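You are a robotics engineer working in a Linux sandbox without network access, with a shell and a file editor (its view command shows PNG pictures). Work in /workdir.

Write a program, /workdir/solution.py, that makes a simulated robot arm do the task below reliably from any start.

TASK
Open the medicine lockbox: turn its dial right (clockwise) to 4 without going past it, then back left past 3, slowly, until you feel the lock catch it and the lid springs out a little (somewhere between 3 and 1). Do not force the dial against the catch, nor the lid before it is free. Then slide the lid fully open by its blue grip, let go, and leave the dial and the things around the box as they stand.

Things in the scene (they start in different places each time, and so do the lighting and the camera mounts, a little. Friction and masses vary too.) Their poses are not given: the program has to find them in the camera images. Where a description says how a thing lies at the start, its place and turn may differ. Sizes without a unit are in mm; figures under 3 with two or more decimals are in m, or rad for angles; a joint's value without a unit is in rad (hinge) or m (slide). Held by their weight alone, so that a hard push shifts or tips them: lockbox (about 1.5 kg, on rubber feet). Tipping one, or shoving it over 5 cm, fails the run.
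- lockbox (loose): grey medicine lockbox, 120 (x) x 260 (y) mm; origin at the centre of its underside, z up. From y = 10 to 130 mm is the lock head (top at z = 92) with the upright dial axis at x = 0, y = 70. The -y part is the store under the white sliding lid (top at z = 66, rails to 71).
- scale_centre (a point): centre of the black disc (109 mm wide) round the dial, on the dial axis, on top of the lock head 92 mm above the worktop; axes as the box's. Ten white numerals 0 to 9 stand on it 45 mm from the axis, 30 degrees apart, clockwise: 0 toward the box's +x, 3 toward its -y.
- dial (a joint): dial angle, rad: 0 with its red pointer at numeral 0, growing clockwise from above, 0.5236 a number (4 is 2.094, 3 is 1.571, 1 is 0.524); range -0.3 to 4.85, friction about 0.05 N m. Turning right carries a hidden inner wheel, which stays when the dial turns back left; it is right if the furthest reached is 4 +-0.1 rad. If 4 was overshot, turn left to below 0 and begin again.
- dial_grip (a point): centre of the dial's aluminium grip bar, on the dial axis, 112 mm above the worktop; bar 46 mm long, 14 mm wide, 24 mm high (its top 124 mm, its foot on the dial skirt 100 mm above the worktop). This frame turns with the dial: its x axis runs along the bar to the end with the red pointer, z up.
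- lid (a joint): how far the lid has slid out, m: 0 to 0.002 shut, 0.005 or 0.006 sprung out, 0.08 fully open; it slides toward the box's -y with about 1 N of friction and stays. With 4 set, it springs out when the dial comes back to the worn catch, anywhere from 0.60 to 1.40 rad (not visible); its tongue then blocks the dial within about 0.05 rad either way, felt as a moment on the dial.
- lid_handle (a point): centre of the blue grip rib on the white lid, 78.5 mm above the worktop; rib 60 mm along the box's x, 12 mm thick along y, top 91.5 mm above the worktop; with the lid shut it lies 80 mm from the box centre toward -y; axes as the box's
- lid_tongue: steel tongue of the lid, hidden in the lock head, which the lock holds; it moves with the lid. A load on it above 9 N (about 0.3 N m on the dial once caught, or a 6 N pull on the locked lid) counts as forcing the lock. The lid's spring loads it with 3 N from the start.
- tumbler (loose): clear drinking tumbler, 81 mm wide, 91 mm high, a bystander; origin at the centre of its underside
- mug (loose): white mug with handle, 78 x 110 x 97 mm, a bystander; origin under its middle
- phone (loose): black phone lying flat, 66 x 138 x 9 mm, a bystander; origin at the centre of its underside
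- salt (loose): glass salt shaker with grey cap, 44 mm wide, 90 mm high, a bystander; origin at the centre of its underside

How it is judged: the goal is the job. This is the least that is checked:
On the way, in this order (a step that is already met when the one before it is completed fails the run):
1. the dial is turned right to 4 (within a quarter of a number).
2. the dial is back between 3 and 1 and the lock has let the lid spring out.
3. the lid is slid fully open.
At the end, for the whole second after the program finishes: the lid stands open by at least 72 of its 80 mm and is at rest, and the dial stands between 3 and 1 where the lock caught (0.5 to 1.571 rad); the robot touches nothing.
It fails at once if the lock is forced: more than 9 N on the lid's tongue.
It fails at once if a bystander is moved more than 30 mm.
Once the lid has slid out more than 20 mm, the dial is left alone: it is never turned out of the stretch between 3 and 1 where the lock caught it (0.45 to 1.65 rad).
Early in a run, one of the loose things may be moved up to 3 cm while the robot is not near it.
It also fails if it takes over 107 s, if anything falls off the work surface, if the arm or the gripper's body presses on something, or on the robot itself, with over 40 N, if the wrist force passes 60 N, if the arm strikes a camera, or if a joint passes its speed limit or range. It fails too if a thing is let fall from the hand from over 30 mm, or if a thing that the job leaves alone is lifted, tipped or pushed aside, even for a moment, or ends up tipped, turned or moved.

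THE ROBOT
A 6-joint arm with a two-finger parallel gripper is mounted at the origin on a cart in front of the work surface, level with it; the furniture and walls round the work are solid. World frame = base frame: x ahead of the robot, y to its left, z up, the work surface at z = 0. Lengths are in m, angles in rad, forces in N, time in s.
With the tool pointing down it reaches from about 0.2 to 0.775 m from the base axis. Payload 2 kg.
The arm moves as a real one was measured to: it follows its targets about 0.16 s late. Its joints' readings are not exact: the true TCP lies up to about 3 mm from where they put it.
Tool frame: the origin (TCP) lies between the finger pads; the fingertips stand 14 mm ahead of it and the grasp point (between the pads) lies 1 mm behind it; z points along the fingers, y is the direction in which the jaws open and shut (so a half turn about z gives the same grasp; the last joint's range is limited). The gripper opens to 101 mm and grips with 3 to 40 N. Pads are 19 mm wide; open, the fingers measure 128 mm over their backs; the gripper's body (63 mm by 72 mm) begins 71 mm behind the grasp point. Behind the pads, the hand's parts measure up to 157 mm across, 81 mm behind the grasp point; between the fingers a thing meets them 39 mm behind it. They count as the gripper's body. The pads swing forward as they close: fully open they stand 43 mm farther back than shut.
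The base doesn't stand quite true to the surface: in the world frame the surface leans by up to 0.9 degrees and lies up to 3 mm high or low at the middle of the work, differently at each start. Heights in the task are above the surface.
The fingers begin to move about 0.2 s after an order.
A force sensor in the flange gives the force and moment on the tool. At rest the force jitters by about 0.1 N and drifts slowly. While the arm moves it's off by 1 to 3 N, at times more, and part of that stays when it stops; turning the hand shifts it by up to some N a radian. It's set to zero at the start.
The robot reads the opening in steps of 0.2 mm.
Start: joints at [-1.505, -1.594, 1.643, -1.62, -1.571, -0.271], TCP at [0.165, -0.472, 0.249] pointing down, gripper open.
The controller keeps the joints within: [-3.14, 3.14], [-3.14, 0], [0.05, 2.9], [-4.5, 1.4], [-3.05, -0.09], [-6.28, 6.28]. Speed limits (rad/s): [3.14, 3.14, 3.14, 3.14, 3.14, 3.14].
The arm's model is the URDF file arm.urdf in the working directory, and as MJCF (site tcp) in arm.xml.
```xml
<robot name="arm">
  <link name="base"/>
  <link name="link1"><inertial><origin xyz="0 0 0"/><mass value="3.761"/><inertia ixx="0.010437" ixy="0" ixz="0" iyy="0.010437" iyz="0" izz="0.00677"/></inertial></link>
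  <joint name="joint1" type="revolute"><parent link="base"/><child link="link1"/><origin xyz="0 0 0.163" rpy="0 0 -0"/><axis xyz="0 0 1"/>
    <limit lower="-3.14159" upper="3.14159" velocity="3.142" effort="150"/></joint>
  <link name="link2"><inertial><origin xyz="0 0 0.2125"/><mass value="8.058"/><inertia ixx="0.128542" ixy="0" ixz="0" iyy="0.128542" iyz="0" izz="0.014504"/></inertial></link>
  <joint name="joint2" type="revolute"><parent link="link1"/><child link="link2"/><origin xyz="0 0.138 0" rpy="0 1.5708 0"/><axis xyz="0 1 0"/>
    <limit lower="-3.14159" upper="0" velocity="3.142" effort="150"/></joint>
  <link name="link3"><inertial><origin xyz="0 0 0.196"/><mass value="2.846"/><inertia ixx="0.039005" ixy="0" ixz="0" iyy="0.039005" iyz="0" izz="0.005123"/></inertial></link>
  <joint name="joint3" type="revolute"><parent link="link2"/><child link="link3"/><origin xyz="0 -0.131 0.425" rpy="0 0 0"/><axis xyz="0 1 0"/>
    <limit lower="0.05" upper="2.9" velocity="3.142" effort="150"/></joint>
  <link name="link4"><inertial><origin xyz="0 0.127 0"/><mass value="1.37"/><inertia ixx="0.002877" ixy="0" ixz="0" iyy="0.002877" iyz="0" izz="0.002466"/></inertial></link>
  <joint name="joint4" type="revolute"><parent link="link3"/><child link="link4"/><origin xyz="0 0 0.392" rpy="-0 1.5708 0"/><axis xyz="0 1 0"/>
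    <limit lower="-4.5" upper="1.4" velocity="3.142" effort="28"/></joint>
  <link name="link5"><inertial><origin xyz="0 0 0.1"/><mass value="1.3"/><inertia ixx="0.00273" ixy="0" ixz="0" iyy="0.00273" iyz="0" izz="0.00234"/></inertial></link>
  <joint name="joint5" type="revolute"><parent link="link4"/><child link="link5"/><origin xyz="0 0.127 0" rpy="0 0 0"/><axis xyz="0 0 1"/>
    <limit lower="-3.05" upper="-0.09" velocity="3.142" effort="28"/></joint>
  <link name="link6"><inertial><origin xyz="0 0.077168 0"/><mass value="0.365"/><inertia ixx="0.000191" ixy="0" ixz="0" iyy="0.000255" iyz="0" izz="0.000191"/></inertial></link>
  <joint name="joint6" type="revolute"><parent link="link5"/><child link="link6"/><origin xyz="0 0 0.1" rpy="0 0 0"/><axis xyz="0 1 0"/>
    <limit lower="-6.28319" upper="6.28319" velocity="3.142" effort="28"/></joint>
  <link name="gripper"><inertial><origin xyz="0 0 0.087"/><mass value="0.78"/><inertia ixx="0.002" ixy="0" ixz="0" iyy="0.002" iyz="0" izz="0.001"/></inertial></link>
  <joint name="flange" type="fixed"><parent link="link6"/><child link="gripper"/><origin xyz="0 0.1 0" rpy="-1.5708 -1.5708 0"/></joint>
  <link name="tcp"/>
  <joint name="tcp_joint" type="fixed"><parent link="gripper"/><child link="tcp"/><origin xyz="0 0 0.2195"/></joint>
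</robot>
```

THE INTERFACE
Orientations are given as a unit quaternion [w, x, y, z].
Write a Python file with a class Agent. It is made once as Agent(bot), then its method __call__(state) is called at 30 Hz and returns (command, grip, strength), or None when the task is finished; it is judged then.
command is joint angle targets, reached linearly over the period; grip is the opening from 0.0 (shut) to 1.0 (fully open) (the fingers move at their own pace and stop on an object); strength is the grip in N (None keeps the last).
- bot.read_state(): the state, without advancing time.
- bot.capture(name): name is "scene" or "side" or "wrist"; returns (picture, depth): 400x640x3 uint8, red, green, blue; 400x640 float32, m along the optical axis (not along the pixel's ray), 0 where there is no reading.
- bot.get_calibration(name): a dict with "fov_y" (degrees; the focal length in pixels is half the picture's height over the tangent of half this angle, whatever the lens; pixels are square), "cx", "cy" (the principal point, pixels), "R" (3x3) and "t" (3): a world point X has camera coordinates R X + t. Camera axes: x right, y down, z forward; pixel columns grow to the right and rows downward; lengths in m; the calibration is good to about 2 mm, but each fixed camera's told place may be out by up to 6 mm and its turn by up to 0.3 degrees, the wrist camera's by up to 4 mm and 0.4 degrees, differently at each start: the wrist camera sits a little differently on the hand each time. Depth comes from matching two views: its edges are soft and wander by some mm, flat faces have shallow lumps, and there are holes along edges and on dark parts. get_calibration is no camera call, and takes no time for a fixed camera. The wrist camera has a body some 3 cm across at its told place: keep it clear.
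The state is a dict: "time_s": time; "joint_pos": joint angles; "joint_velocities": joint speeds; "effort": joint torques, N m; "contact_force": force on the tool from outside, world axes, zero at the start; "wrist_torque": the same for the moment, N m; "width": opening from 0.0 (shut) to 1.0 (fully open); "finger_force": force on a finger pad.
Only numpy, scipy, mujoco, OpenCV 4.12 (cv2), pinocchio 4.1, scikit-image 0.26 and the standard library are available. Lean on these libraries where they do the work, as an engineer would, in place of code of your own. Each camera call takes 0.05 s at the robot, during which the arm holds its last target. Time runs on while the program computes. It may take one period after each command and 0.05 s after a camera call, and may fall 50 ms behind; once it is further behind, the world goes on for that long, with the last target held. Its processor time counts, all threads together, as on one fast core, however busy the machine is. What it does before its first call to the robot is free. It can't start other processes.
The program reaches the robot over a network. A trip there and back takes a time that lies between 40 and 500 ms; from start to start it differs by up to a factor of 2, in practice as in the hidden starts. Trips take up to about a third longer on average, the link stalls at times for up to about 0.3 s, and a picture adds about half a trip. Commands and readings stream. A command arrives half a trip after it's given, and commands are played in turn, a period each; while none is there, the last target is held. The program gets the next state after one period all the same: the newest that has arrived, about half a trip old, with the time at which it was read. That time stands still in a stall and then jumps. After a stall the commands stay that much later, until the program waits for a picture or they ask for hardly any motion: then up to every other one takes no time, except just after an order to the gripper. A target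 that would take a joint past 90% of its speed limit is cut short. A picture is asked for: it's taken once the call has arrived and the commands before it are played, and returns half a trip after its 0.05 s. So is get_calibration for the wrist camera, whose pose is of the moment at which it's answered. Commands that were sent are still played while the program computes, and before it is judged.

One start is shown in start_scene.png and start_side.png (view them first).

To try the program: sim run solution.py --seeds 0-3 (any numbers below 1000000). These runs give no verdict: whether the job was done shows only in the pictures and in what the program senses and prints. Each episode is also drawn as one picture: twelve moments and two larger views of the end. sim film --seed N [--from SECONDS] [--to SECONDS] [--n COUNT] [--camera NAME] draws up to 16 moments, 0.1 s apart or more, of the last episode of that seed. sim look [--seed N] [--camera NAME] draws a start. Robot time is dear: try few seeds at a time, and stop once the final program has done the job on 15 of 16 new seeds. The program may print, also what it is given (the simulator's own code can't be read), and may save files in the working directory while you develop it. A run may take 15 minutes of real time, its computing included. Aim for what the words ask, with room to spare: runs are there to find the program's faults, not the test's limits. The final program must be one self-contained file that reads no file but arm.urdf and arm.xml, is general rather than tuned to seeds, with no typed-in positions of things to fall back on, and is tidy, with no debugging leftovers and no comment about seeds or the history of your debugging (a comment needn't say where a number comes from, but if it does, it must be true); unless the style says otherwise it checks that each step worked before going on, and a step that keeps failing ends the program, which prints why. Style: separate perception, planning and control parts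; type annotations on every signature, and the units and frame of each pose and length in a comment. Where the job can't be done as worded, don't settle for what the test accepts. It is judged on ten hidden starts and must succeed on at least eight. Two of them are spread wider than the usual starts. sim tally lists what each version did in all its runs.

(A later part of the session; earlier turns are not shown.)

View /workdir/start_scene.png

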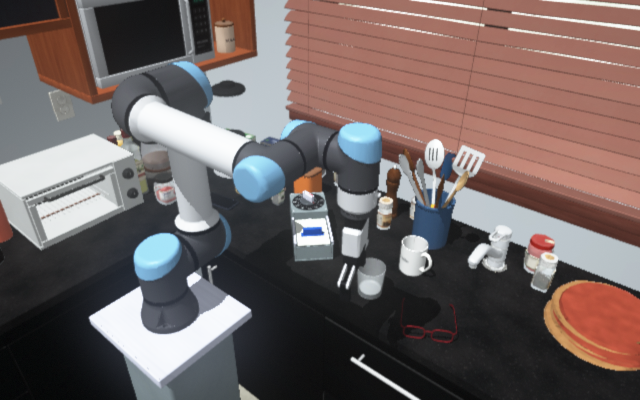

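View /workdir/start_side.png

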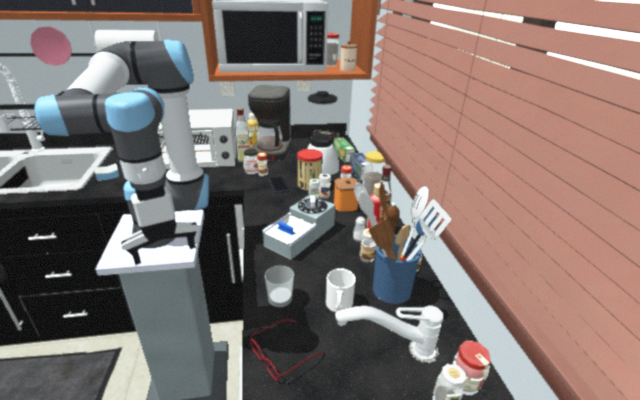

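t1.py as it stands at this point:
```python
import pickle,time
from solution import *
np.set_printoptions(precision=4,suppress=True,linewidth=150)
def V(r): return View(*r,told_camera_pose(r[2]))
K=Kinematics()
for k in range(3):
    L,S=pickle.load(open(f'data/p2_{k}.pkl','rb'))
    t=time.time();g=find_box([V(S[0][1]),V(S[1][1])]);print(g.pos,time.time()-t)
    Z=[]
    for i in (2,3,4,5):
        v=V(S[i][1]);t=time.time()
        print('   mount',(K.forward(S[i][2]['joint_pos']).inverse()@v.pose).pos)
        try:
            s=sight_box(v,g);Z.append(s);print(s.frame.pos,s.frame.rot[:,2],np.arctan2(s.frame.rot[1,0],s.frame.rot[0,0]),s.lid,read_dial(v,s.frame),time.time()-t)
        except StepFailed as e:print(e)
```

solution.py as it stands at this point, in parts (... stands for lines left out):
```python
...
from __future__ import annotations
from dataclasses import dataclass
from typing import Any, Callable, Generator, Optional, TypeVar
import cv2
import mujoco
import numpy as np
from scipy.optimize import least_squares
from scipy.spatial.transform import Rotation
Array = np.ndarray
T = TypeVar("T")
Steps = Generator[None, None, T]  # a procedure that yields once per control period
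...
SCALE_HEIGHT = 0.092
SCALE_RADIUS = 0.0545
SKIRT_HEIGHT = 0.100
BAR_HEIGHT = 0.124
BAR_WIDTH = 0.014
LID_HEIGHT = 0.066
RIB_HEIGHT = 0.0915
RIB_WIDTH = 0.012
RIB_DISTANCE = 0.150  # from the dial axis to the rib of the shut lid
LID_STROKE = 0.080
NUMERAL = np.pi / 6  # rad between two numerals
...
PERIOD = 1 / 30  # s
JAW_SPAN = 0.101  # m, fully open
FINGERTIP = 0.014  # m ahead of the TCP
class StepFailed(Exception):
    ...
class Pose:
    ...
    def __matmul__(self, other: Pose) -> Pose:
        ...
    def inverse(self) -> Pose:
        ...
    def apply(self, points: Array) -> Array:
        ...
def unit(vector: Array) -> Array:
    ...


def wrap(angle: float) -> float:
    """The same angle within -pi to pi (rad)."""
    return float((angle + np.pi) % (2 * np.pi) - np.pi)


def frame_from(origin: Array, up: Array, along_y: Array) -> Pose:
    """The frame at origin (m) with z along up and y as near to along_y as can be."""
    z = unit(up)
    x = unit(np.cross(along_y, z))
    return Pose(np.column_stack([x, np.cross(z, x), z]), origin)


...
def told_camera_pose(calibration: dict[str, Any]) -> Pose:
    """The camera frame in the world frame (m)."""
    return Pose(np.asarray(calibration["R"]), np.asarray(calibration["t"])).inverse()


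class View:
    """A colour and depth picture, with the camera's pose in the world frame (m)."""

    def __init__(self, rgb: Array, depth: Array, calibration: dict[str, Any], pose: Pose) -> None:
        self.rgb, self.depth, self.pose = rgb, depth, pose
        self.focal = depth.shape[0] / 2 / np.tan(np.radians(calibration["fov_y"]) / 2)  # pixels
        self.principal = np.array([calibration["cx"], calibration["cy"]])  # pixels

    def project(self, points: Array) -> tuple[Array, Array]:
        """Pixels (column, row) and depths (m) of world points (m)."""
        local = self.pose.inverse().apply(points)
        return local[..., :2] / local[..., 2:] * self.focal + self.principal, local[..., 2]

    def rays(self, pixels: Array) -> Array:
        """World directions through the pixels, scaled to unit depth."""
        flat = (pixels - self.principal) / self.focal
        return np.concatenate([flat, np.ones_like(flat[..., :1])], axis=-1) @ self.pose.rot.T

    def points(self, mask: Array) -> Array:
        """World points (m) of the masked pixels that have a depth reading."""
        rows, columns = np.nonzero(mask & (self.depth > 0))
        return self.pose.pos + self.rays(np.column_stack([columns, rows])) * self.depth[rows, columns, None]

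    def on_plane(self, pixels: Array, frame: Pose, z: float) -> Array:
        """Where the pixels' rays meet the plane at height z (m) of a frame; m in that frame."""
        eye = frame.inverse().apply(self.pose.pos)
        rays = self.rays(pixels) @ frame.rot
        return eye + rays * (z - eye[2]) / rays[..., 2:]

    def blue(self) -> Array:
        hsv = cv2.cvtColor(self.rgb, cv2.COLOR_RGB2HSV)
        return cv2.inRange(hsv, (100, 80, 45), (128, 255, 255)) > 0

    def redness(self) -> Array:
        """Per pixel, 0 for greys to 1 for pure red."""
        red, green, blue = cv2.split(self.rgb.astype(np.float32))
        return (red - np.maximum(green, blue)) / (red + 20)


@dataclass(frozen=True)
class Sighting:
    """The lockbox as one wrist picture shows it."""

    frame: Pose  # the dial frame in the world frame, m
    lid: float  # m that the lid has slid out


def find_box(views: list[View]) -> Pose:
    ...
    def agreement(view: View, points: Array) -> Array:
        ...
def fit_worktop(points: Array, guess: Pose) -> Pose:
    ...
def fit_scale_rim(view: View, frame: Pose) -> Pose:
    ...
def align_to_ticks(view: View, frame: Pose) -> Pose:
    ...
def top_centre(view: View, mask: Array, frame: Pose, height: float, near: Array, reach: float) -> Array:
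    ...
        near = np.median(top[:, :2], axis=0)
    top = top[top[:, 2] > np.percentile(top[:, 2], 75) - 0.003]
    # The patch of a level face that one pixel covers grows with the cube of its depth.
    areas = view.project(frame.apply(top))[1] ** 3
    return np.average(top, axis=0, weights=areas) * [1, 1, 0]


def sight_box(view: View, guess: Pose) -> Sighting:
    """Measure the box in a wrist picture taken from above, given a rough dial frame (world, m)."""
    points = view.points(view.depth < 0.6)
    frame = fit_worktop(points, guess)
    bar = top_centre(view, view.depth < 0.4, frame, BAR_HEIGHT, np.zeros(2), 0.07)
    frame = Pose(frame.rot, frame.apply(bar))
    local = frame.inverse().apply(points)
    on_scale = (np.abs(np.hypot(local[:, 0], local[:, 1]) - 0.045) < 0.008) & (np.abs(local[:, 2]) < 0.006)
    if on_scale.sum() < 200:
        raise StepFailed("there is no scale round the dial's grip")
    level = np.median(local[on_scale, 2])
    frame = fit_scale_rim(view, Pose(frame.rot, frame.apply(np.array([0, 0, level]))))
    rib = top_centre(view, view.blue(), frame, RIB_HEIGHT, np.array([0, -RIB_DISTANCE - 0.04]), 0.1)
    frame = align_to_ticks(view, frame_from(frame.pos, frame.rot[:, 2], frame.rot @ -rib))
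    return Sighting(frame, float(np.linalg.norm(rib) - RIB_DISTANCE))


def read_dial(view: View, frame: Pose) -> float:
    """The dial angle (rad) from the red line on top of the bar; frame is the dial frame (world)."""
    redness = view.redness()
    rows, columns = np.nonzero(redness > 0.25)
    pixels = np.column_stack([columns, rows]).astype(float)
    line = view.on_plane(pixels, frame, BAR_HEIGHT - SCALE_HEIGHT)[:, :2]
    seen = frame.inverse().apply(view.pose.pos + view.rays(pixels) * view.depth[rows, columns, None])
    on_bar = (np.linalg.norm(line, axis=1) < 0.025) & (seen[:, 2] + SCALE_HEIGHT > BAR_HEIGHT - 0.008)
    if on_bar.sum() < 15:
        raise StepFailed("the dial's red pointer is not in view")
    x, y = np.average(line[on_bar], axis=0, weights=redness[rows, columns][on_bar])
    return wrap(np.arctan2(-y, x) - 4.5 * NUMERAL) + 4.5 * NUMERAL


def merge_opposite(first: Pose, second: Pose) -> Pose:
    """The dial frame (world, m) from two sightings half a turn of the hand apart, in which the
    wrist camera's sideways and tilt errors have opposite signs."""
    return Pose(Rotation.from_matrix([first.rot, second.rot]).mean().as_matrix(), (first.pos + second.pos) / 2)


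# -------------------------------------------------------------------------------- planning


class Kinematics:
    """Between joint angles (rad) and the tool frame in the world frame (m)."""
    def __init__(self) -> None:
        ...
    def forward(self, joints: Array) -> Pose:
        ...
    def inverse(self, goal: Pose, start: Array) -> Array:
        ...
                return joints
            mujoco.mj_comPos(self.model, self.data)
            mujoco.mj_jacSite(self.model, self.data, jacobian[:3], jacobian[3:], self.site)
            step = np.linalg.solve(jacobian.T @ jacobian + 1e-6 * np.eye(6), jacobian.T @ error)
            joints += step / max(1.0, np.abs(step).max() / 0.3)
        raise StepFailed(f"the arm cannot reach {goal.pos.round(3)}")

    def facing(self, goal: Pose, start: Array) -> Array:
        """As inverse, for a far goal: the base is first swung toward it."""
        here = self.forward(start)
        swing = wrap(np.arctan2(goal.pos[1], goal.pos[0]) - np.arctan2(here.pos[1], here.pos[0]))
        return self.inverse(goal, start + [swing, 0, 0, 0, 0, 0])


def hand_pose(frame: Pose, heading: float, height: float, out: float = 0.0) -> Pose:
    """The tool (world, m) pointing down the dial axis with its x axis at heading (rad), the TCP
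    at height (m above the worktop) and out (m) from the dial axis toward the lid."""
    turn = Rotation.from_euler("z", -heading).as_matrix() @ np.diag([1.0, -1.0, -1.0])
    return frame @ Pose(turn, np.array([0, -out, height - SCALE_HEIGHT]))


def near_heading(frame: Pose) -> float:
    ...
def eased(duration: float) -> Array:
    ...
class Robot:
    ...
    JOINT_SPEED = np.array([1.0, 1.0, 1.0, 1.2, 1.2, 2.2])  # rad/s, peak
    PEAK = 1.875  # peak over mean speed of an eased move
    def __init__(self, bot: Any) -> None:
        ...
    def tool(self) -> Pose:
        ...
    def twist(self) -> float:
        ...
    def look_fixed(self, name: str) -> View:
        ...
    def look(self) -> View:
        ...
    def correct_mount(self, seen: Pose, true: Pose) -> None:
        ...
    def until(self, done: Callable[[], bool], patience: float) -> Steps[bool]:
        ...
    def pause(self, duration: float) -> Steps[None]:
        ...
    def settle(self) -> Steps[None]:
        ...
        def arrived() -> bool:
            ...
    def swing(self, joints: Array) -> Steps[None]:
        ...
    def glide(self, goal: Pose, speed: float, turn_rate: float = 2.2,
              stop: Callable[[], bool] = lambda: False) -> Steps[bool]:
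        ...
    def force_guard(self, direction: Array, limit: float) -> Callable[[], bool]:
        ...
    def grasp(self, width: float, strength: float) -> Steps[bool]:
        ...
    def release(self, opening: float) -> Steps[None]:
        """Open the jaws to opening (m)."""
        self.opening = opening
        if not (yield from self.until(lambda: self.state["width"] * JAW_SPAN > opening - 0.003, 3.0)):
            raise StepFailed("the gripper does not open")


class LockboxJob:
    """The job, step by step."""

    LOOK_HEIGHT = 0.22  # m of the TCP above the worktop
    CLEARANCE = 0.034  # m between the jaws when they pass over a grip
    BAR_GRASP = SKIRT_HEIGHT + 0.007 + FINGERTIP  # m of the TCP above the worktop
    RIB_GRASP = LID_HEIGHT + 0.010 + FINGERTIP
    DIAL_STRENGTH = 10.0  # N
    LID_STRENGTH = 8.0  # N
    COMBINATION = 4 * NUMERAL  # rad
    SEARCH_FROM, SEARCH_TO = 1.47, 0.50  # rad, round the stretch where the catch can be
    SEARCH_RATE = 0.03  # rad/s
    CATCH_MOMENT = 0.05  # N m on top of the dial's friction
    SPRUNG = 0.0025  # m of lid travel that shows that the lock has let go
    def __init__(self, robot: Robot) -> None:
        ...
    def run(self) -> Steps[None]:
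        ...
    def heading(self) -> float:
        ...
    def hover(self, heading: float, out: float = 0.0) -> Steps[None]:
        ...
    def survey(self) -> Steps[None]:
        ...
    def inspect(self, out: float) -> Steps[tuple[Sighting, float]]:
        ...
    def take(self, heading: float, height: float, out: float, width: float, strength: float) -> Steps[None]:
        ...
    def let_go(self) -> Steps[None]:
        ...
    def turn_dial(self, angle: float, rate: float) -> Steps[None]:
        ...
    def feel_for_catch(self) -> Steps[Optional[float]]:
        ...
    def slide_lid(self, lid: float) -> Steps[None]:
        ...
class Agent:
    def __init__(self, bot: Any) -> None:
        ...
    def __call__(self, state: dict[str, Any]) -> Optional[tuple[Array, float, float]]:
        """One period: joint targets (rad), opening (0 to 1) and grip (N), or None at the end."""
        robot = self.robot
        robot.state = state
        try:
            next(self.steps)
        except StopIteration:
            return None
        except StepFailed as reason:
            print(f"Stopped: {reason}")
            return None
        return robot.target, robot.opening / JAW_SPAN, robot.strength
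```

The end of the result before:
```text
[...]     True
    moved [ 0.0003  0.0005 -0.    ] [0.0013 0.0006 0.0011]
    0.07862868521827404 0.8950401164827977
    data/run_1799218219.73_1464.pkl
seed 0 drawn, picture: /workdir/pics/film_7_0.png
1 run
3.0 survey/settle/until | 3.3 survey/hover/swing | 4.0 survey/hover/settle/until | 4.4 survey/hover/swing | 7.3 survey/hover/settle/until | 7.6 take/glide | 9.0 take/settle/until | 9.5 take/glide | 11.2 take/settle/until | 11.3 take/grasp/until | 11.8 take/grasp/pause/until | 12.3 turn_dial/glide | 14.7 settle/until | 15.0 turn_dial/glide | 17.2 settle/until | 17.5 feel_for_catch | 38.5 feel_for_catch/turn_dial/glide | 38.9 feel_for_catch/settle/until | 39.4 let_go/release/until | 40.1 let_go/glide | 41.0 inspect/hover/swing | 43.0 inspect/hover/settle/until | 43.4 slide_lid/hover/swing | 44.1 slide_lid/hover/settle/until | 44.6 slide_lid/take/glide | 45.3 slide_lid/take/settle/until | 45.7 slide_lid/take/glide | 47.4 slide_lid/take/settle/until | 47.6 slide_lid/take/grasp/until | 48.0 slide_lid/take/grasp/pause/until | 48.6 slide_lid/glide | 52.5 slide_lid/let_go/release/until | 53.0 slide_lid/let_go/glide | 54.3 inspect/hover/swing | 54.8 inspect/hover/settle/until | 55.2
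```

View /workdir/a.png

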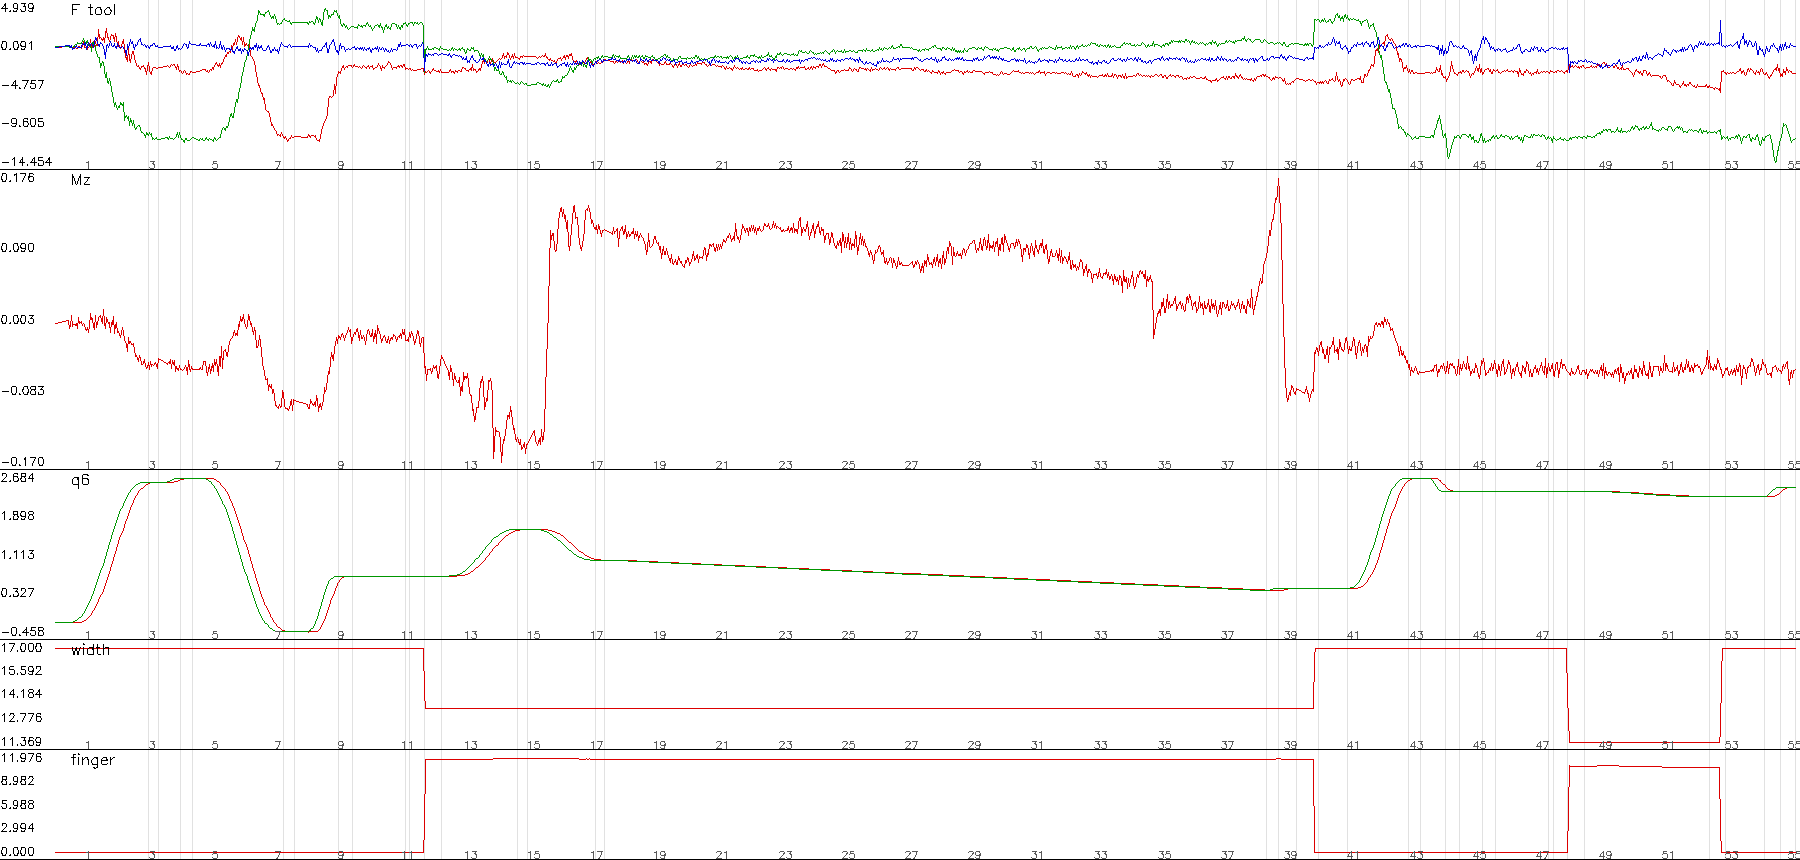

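```bash
cd /workdir; python - <<'E'
import glob,pickle,cv2,numpy as np
L,S=pickle.load(open(sorted(glob.glob('data/run_*'))[-1],'rb'));print(len(S))
I=[s[0][...,::-1] for s in S]
z=[cv2.resize(I[i][130:330,180:500],None,fx=2,fy=2,interpolation=cv2.INTER_CUBIC) for i in (6,7,9)]
cv2.imwrite('b.png',np.vstack([np.hstack(z),np.hstack([I[7],I[10],I[11]])]))
E
```

View /workdir/b.png

View /workdir/pics/film_7_0.png

```text
12
```

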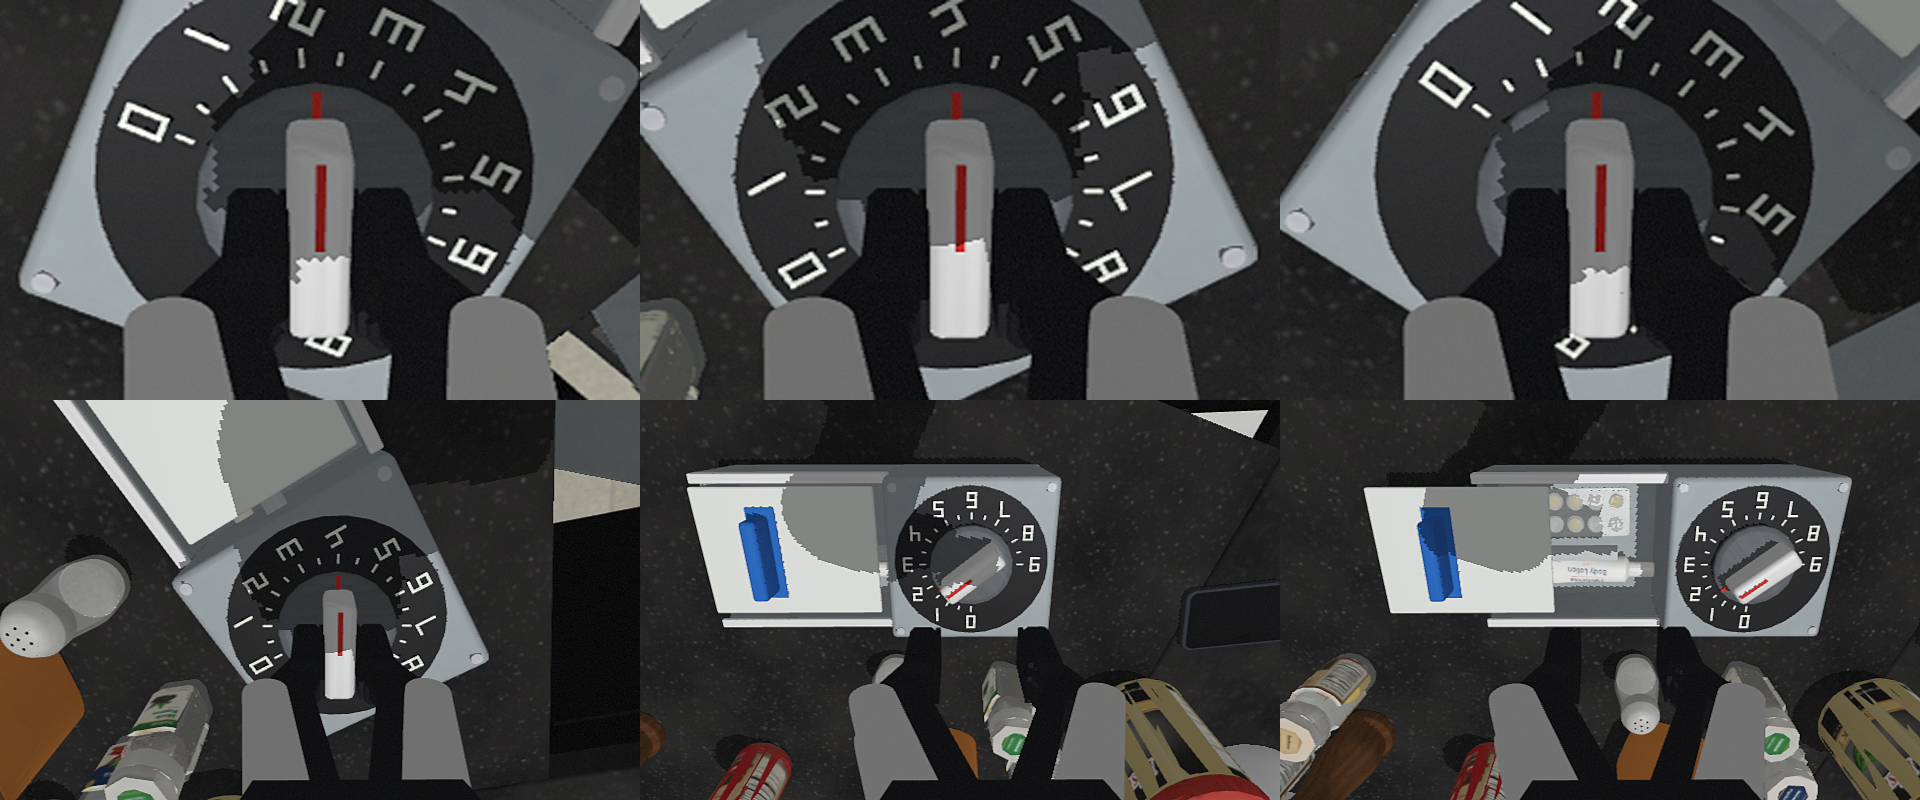

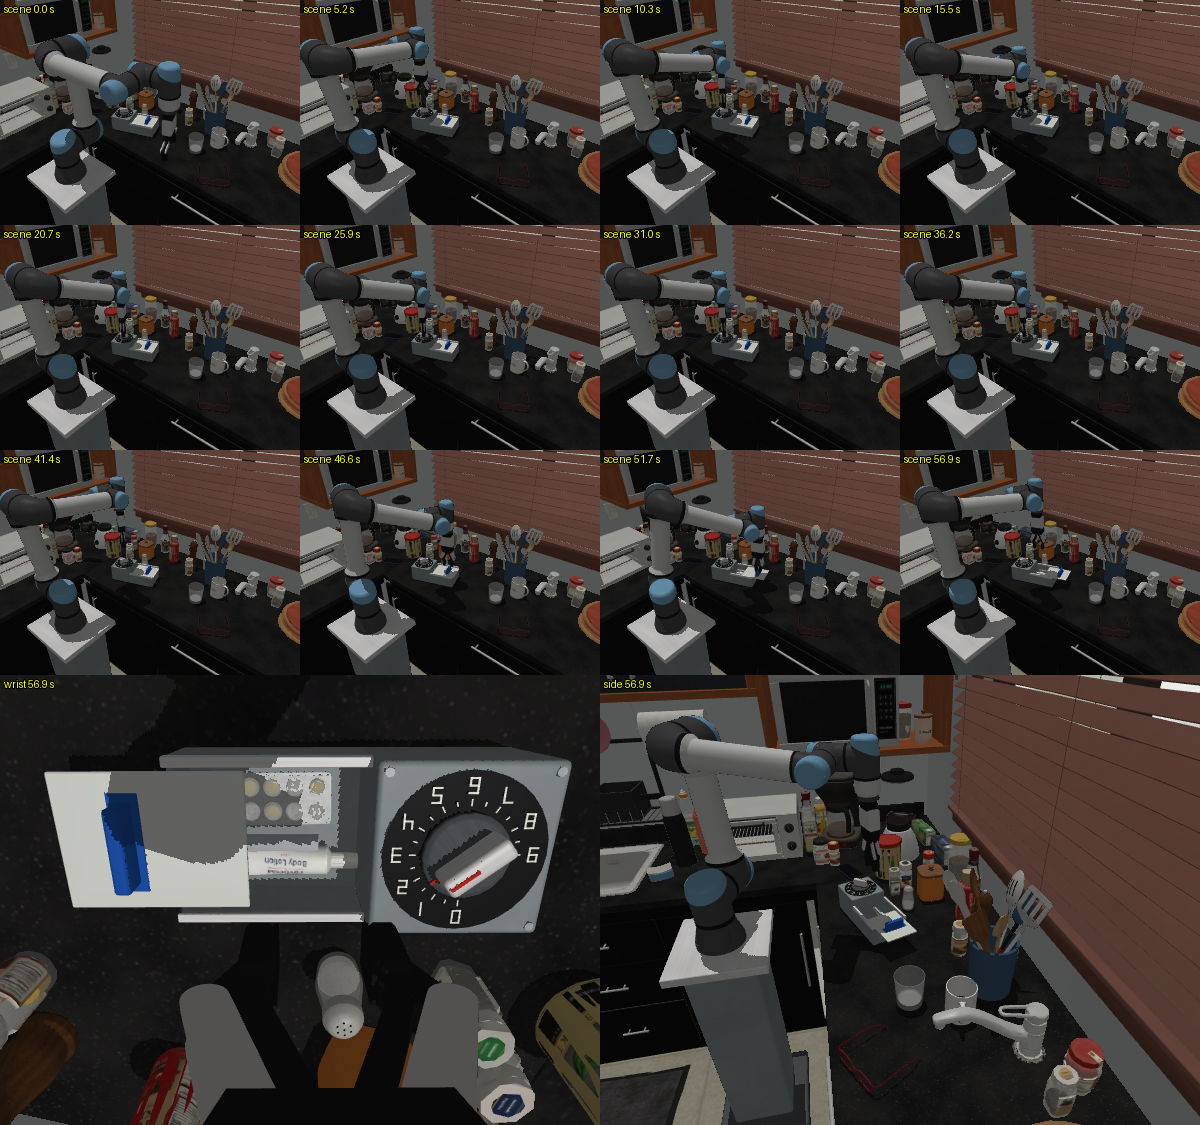

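```bash
cd /workdir; python - <<'E'
s=open('solution.py').read()
def rep(a,b):
    global s
    assert s.count(a)==1,a
    s=s.replace(a,b)
rep('''def frame_from(''','''def dial_angle(direction: Array) -> float:
    """The angle (rad) of a direction in the dial frame; it wraps in the gap between 9 and 0."""
    middle = 4.5 * NUMERAL
    return wrap(np.arctan2(-direction[1], direction[0]) - middle) + middle


def frame_from(''')
rep('''def sight_box(view: View, guess: Pose) -> Sighting:
    """Measure the box in a wrist picture taken from above, given a rough dial frame (world, m)."""
''','''def locate_scale(view: View, guess: Pose) -> Pose:
    """A rough dial frame (world, m), centred and levelled by a wrist picture; its turn is kept."""
''')
rep('''    frame = fit_scale_rim(view, Pose(frame.rot, frame.apply(np.array([0, 0, level]))))
''','''    return fit_scale_rim(view, Pose(frame.rot, frame.apply(np.array([0, 0, level]))))


def sight_box(view: View, guess: Pose) -> Sighting:
    """Measure the box in a wrist picture of all of it, given a rough dial frame (world, m)."""
    frame = locate_scale(view, guess)
''')
rep('''    rib = top_centre(view, view.blue(), frame, RIB_HEIGHT, np.array([0, -RIB_DISTANCE - 0.04]), 0.1)
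''','''    mid_stroke = np.array([0, -RIB_DISTANCE - LID_STROKE / 2])
    rib = top_centre(view, view.blue(), frame, RIB_HEIGHT, mid_stroke, 0.1)
''')
rep('''    return Sighting(frame, float(np.linalg.norm(rib) - RIB_DISTANCE))
''','''    return Sighting(frame, float(np.linalg.norm(rib) - RIB_DISTANCE), read_dial(view, frame))
''')
rep('''    lid: float  # m that the lid has slid out
''','''    lid: float  # m that the lid has slid out
    dial: float  # rad
''')
a=s.index('def read_dial');b=s.index('def merge_opposite')
rd='''def read_dial(view: View, frame: Pose) -> float:
    """The dial angle (rad) from the red line on top of the bar; frame is the dial frame (world, m)."""
    redness = view.redness()
    rows, columns = np.nonzero(redness > 0.2)
    pixels = np.column_stack([columns, rows]).astype(float)
    line = view.on_plane(pixels, frame, BAR_HEIGHT - SCALE_HEIGHT)[:, :2]
    near = np.linalg.norm(line, axis=1) < 0.024
    line, weights = line[near], redness[rows, columns][near]
    if len(line) < 15:
        raise StepFailed("the dial's red pointer is not in view")
    # The line runs outward from the axis; the red mark on the skirt may show beside it.
    outward = unit(np.median(line, axis=0))
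    on_line = np.abs(line @ [-outward[1], outward[0]]) < 0.0025
    along = np.linalg.eigh(np.cov(line[on_line].T, aweights=weights[on_line]))[1][:, -1]
    if abs(along @ outward) < np.cos(0.2):
        raise StepFailed("the red line seen on the dial does not run through its axis")
    return dial_angle(along * np.sign(along @ outward))


'''
s=s[:a]+s[b:]
rep('def locate_scale',rd+'def locate_scale')
a=s.index('    def facing');b=s.index('def hand_pose')
s=s[:a]+'''    def far_inverse(self, goal: Pose, start: Array) -> Array:
        """As inverse, for a far goal; the last joint is left room for half a turn either way."""
        here = self.forward(start)
        swing = wrap(np.arctan2(goal.pos[1], goal.pos[0]) - np.arctan2(here.pos[1], here.pos[0]))
        joints = self.inverse(goal, start + [swing, 0, 0, 0, 0, 0])
        joints[5] = wrap(joints[5] - 0.5) + 0.5
        return joints


'''+s[b:]
a=s.index('class LockboxJob');b=s.index('class Agent')
s=s[:a]+'''class CatchDetector:
    """Tells the catch, a steep rise of the moment, from the slow swell of friction and drift."""

    RISE = 0.04  # N m over the moment of about a second ago
    RUN_IN = 0.05  # rad in which the grip winds up against friction

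    def __init__(self, start: float) -> None:
        self.start = start  # rad
        self.moments: list[float] = []  # N m, one a reading

    def caught(self, heading: float, moment: float) -> bool:
        """Take in a new reading of the hand's heading (rad) and the moment on it (N m)."""
        self.moments.append(moment)
        if self.start - heading < self.RUN_IN or len(self.moments) < 30:
            return False
        return bool(np.median(self.moments[-3:]) - np.median(self.moments[-45:-15]) > self.RISE)


class LockboxJob:
    """The job, step by step; each step checks its result and is tried again if it failed."""

    TRIES = 3

    # Heights of the TCP, m above the worktop.
    LOOK_HEIGHT = 0.22
    BAR_GRASP = SKIRT_HEIGHT + 0.007 + FINGERTIP
    RIB_GRASP = LID_HEIGHT + 0.010 + FINGERTIP

    APPROACH = 0.035  # m above a grasp from which the hand comes down slowly
    CLEARANCE = 0.034  # m between the jaws when they pass over a grip
    DIAL_STRENGTH = 10.0  # N
    LID_STRENGTH = 8.0  # N

    # Dial angles, rad.
    COMBINATION = 4 * NUMERAL
    SEARCH_FROM = 3 * NUMERAL
    SEARCH_TO = 0.50
    RESET = -0.15
    TOLERANCE = 0.05
    BACK_OFF = 0.05  # from the felt catch to the middle of the dial's play

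    TURN_RATE = 0.6  # rad/s, peak
    SEARCH_RATE = 0.025  # rad/s; the hand turns on for the link's delay after the catch is felt
    SPRUNG = 0.002  # m of lid travel that shows that the lock has let go
    OPEN = LID_STROKE - 0.003  # m of lid travel, as measured, that counts as fully open

    def __init__(self, robot: Robot) -> None:
        self.robot = robot
        self.frame = Pose(np.eye(3), np.zeros(3))  # the dial frame in the world frame, m
        self.side = 0.0  # heading (rad) from which the box is looked at and the lid is held
        self.lid = 0.0  # m, as last seen
        self.lid_shut = 0.0  # m, as seen at the start
        self.dial = 0.0  # rad, as last seen
        self.combination_set = False
        self.retry = 0  # how often the present step has failed

    def run(self) -> Steps[None]:
        yield from self.insist("finding the box", self.survey)
        yield from self.insist("unlocking", self.unlock)
        yield from self.insist("opening the lid", self.open_lid)
        if not NUMERAL < self.dial < 3 * NUMERAL:
            raise StepFailed(f"the lid is open, but the dial stands at {self.dial / NUMERAL:.1f}")
        print(f"Done: the lid is open by {self.lid * 1000:.1f} mm, the dial stands at {self.dial / NUMERAL:.2f}.")

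    def insist(self, name: str, step: Callable[[], Steps[None]]) -> Steps[None]:
        for retry in range(self.TRIES):
            self.retry = retry
            try:
                yield from step()
                return
            except StepFailed as reason:
                print(f"Trouble in {name}: {reason}.")
            yield from self.let_go()
        raise StepFailed(f"{name} failed {self.TRIES} times")

    # The three steps.

    def survey(self) -> Steps[None]:
        """Find the box, and the wrist camera's true place on the hand."""
        robot = self.robot
        self.frame = find_box([robot.look_fixed("side"), robot.look_fixed("scene")])
        self.side = near_heading(self.frame)
        robot.opening = self.CLEARANCE
        above = hand_pose(self.frame, self.side, self.LOOK_HEIGHT + 0.04)
        yield from robot.swing(robot.kinematics.far_inverse(above, robot.target))
        yield from robot.settle()
        self.frame = sight_box(robot.look(), self.frame).frame
        first = yield from self.sight_from(self.side)
        second = yield from self.sight_from(np.pi - self.side)
        between = first.frame.inverse() @ second.frame
        if np.linalg.norm(between.pos) > 0.016 or Rotation.from_matrix(between.rot).magnitude() > 0.05:
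            raise StepFailed("the box is not in the same place in two pictures")
        self.frame = merge_opposite(first.frame, second.frame)
        robot.correct_mount(second.frame, self.frame)
        self.lid = self.lid_shut = first.lid
        self.dial = (first.dial + second.dial) / 2

    def unlock(self) -> Steps[None]:
        """Dial right to 4, then left until the lock catches, and see that the lid sprang out."""
        if self.retry:
            yield from self.inspect()
            if self.sprung():
                return
        yield from self.take_dial()
        if not self.combination_set:
            yield from self.set_combination()
        yield from self.turn_dial(min(self.heading(), self.SEARCH_FROM))
        if not (yield from self.feel_for_catch()):
            self.combination_set = False
            yield from self.turn_dial(self.RESET)
            raise StepFailed("the lock did not catch between 3 and 1")
        yield from self.let_go()
        yield from self.inspect()
        if not self.sprung():
            raise StepFailed("the dial met resistance, but the lid has not sprung out")

    def open_lid(self) -> Steps[None]:
        """Slide the free lid to the end of its stroke, let go, and see that it is open."""
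        robot = self.robot
        if self.retry:
            yield from self.inspect()
            if self.lid >= self.OPEN:
                return
        out = RIB_DISTANCE + min(self.lid + 0.001, LID_STROKE)  # errs to the side where it is free
        yield from self.hover(self.side, out)
        yield from self.approach(self.side, self.RIB_GRASP, out)
        yield from self.take(self.side, self.RIB_GRASP, out, RIB_WIDTH, self.LID_STRENGTH)
        end = hand_pose(self.frame, self.side, self.RIB_GRASP, RIB_DISTANCE + LID_STROKE - 0.0005)
        yield from robot.glide(end, 0.03, stop=robot.force_guard(self.frame.rot[:, 1], 5.0))
        yield from robot.settle()
        self.lid = LID_STROKE  # where to look for it
        yield from self.let_go()
        yield from self.inspect()
        if self.lid < self.OPEN:
            raise StepFailed(f"the lid is open by only {self.lid * 1000:.0f} mm")

    # Looking.

    def heading(self) -> float:
        """The heading (rad) of the hand as last read."""
        return dial_angle(self.frame.rot.T @ self.robot.tool().rot[:, 0])

    def sprung(self) -> bool:
        return self.lid - self.lid_shut > self.SPRUNG

    def hover(self, heading: float, out: float) -> Steps[None]:
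        """Swing to the looking height, at heading (rad) and out (m) from the dial toward the lid.
        A retry looks from a little higher."""
        robot = self.robot
        goal = hand_pose(self.frame, heading, self.LOOK_HEIGHT + 0.015 * self.retry, out)
        start = robot.target + [0, 0, 0, 0, 0, heading - self.heading()]
        yield from robot.swing(robot.kinematics.inverse(goal, start))
        yield from robot.settle()

    def sight_from(self, heading: float, out: float = 0.0) -> Steps[Sighting]:
        """Measure the box from heading (rad), out (m) from the dial toward the lid."""
        yield from self.hover(heading, out)
        return sight_box(self.robot.look(), self.frame)

    def inspect(self) -> Steps[None]:
        """Measure the box, its lid and its dial anew."""
        seen = yield from self.sight_from(self.side, 0.09 if self.lid > 0.02 else 0.0)
        self.frame, self.lid, self.dial = seen.frame, seen.lid, seen.dial

    # Taking hold and letting go. Headings are in rad, heights in m above the worktop, and out
    # is m from the dial axis toward the lid.

    def approach(self, heading: float, height: float, out: float) -> Steps[None]:
        yield from self.robot.glide(hand_pose(self.frame, heading, height + self.APPROACH, out), 0.2)
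        yield from self.robot.settle()

    def take(self, heading: float, height: float, out: float, width: float, strength: float) -> Steps[None]:
        """Come down over a grip of width (m) and close on it with strength (N)."""
        robot = self.robot
        bumped = robot.force_guard(self.frame.rot[:, 2], 6.0)
        if not (yield from robot.glide(hand_pose(self.frame, heading, height, out), 0.04, stop=bumped)):
            raise StepFailed("the fingers met something on the way down")
        yield from robot.settle()
        if not (yield from robot.grasp(width, strength)):
            raise StepFailed("the jaws did not close on the grip")

    def take_dial(self) -> Steps[None]:
        """Grip the bar on the dial's axis, with the wrist camera over the pointer."""
        yield from self.hover(self.dial, 0.0)
        yield from self.approach(self.dial, self.BAR_GRASP, 0.0)
        centre = locate_scale(self.robot.look(), self.frame).pos
        if np.linalg.norm(centre - self.frame.pos) > 0.002:
            raise StepFailed("the dial is not where it was seen")
        yield from self.take(self.dial, self.BAR_GRASP, 0.0, BAR_WIDTH, self.DIAL_STRENGTH)
        if abs(read_dial(self.robot.look(), self.frame) - self.heading()) > self.TOLERANCE:
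            raise StepFailed("the bar does not lie square in the jaws")

    def let_go(self) -> Steps[None]:
        """Open the jaws, and rise along the fingers if the hand is below the looking height."""
        robot = self.robot
        yield from robot.release(self.CLEARANCE)
        here = robot.kinematics.forward(robot.target)
        rise = self.LOOK_HEIGHT - here.pos[2]
        if rise > 0:
            yield from robot.glide(Pose(here.rot, here.pos - rise * here.rot[:, 2]), 0.2)

    # Working the dial.

    def turn_dial(self, angle: float) -> Steps[None]:
        """Turn the held dial to angle (rad), by less than half a turn at a time."""
        start = self.heading()
        legs = int(abs(angle - start) / 3.0) + 1
        for way in np.linspace(start, angle, legs + 1)[1:]:
            yield from self.robot.glide(hand_pose(self.frame, way, self.BAR_GRASP), 0.01, self.TURN_RATE)
        yield from self.robot.settle()

    def set_combination(self) -> Steps[None]:
        """Turn right to 4 and see that the pointer stands there."""
        if self.dial > self.COMBINATION + 2 * self.TOLERANCE:
            yield from self.turn_dial(self.RESET)
        yield from self.turn_dial(self.COMBINATION)
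        error = read_dial(self.robot.look(), self.frame) - self.COMBINATION
        if abs(error) > self.TOLERANCE:
            raise StepFailed(f"the pointer stands {error:+.2f} rad from 4")
        self.combination_set = True

    def feel_for_catch(self) -> Steps[bool]:
        """Creep left until the lock catches, then ease off it; says whether it caught."""
        robot = self.robot
        angle = self.heading()
        detector = CatchDetector(angle)
        read_at, stale = robot.state["time_s"], 0
        while angle > self.SEARCH_TO:
            if stale < 2:  # never turn on unfelt while the link stalls
                angle -= self.SEARCH_RATE * PERIOD
                goal = hand_pose(self.frame, angle, self.BAR_GRASP)
                robot.target = robot.kinematics.inverse(goal, robot.target)
            yield
            stale = stale + 1 if robot.state["time_s"] == read_at else 0
            read_at = robot.state["time_s"]
            if stale == 0 and detector.caught(self.heading(), robot.twist()):
                yield from self.turn_dial(self.heading() + self.BACK_OFF)
                return True
        return False


'''+s[b:]
rep('print(f"Stopped: {reason}")','print(f"Stopped: {reason}.")')
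open('solution.py','w').write(s)
E
cat > t2.py <<'E'
import glob,pickle,sys
from solution import *
np.set_printoptions(precision=4,suppress=True,linewidth=150)
def V(s): return View(s[0],s[1],s[2],Pose(s[3],s[4]))
L,S=pickle.load(open(sorted(glob.glob('data/run_*'))[0],'rb'))
g=find_box([V(S[0]),V(S[1])]);g=sight_box(V(S[2]),g).frame
for i in range(2,12):
    v=V(S[i]);f=locate_scale(v,g) if i not in(6,7,8,9) else g;print(i,f.pos,read_dial(v,f))
E
python t2.py; python t1.py | grep -v mount
```

```text
2 [0.4599 0.0725 0.0983] 1.1459022834195618
3 [0.4599 0.0726 0.0983] 1.1475381117248702
4 [0.457  0.0718 0.0984] 1.1485790804982132
5 [0.4585 0.0722 0.0984] 1.1501974597701945
6 [0.4599 0.0725 0.0983] 1.1413434844476962
7 [0.4599 0.0725 0.0983] 2.0870928580197674
8 [0.4599 0.0725 0.0983] 1.4726102684269269
9 [0.4599 0.0725 0.0983] 0.8947824227196963
10 [0.4585 0.0722 0.0984] 0.8997871158813799
11 [0.4586 0.0727 0.0983] 0.899618954095939
[0.4457 0.0657 0.092 ] 0.023654699325561523
[0.46   0.0728 0.0984] [0.0016 0.0015 1.    ] 0.32301855843615285 -0.00026247612913882223 1.1440057079524093 0.11457157135009766
the wrist camera shows no grip 92 mm above the worktop
[0.4571 0.0719 0.0985] [ 0.0066 -0.0104  0.9999] 0.3217528359781527 -0.0009286643030022579 1.1392349917966744 0.08583641052246094
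[0.4574 0.0718 0.0985] [ 0.0066 -0.0103  0.9999] 0.32100017429402 -0.0009251896071023058 1.1409409299452955 0.08535528182983398
[0.4691 0.0083 0.092 ] 0.028577327728271484
[0.4816 0.0176 0.0935] [ 0.0034 -0.0094  0.9999] 0.4518631547681486 -0.0003877698986809175 1.0400228147200465 0.15737438201904297
the wrist camera shows no grip 92 mm above the worktop
[0.4782 0.0145 0.0934] [ 0.0001 -0.0043  1.    ] 0.4486392524725594 -0.000961837335981236 1.0353861757972234 0.10997152328491211
[0.4783 0.0147 0.0934] [-0.0001 -0.0044  1.    ] 0.4489153860875685 -0.0014063105401316278 1.0344497880056833 0.1065664291381836
[0.491  0.0778 0.092 ] 0.04710841178894043
[0.4995 0.0891 0.0961] [0.0142 0.0068 0.9999] 0.3065821245009225 -0.0008531652429061287 0.7658400199292621 0.13978242874145508
the wrist camera shows no grip 92 mm above the worktop
[0.496  0.095  0.0962] [0.0182 0.003  0.9998] 0.3027753711289726 -0.0013174247497003133 0.7605807960786912 0.07917428016662598
[0.4963 0.0951 0.096 ] [0.0182 0.0032 0.9998] 0.3014051243590693 -0.0014196198980556685 0.7625660947649462 0.08592700958251953
```

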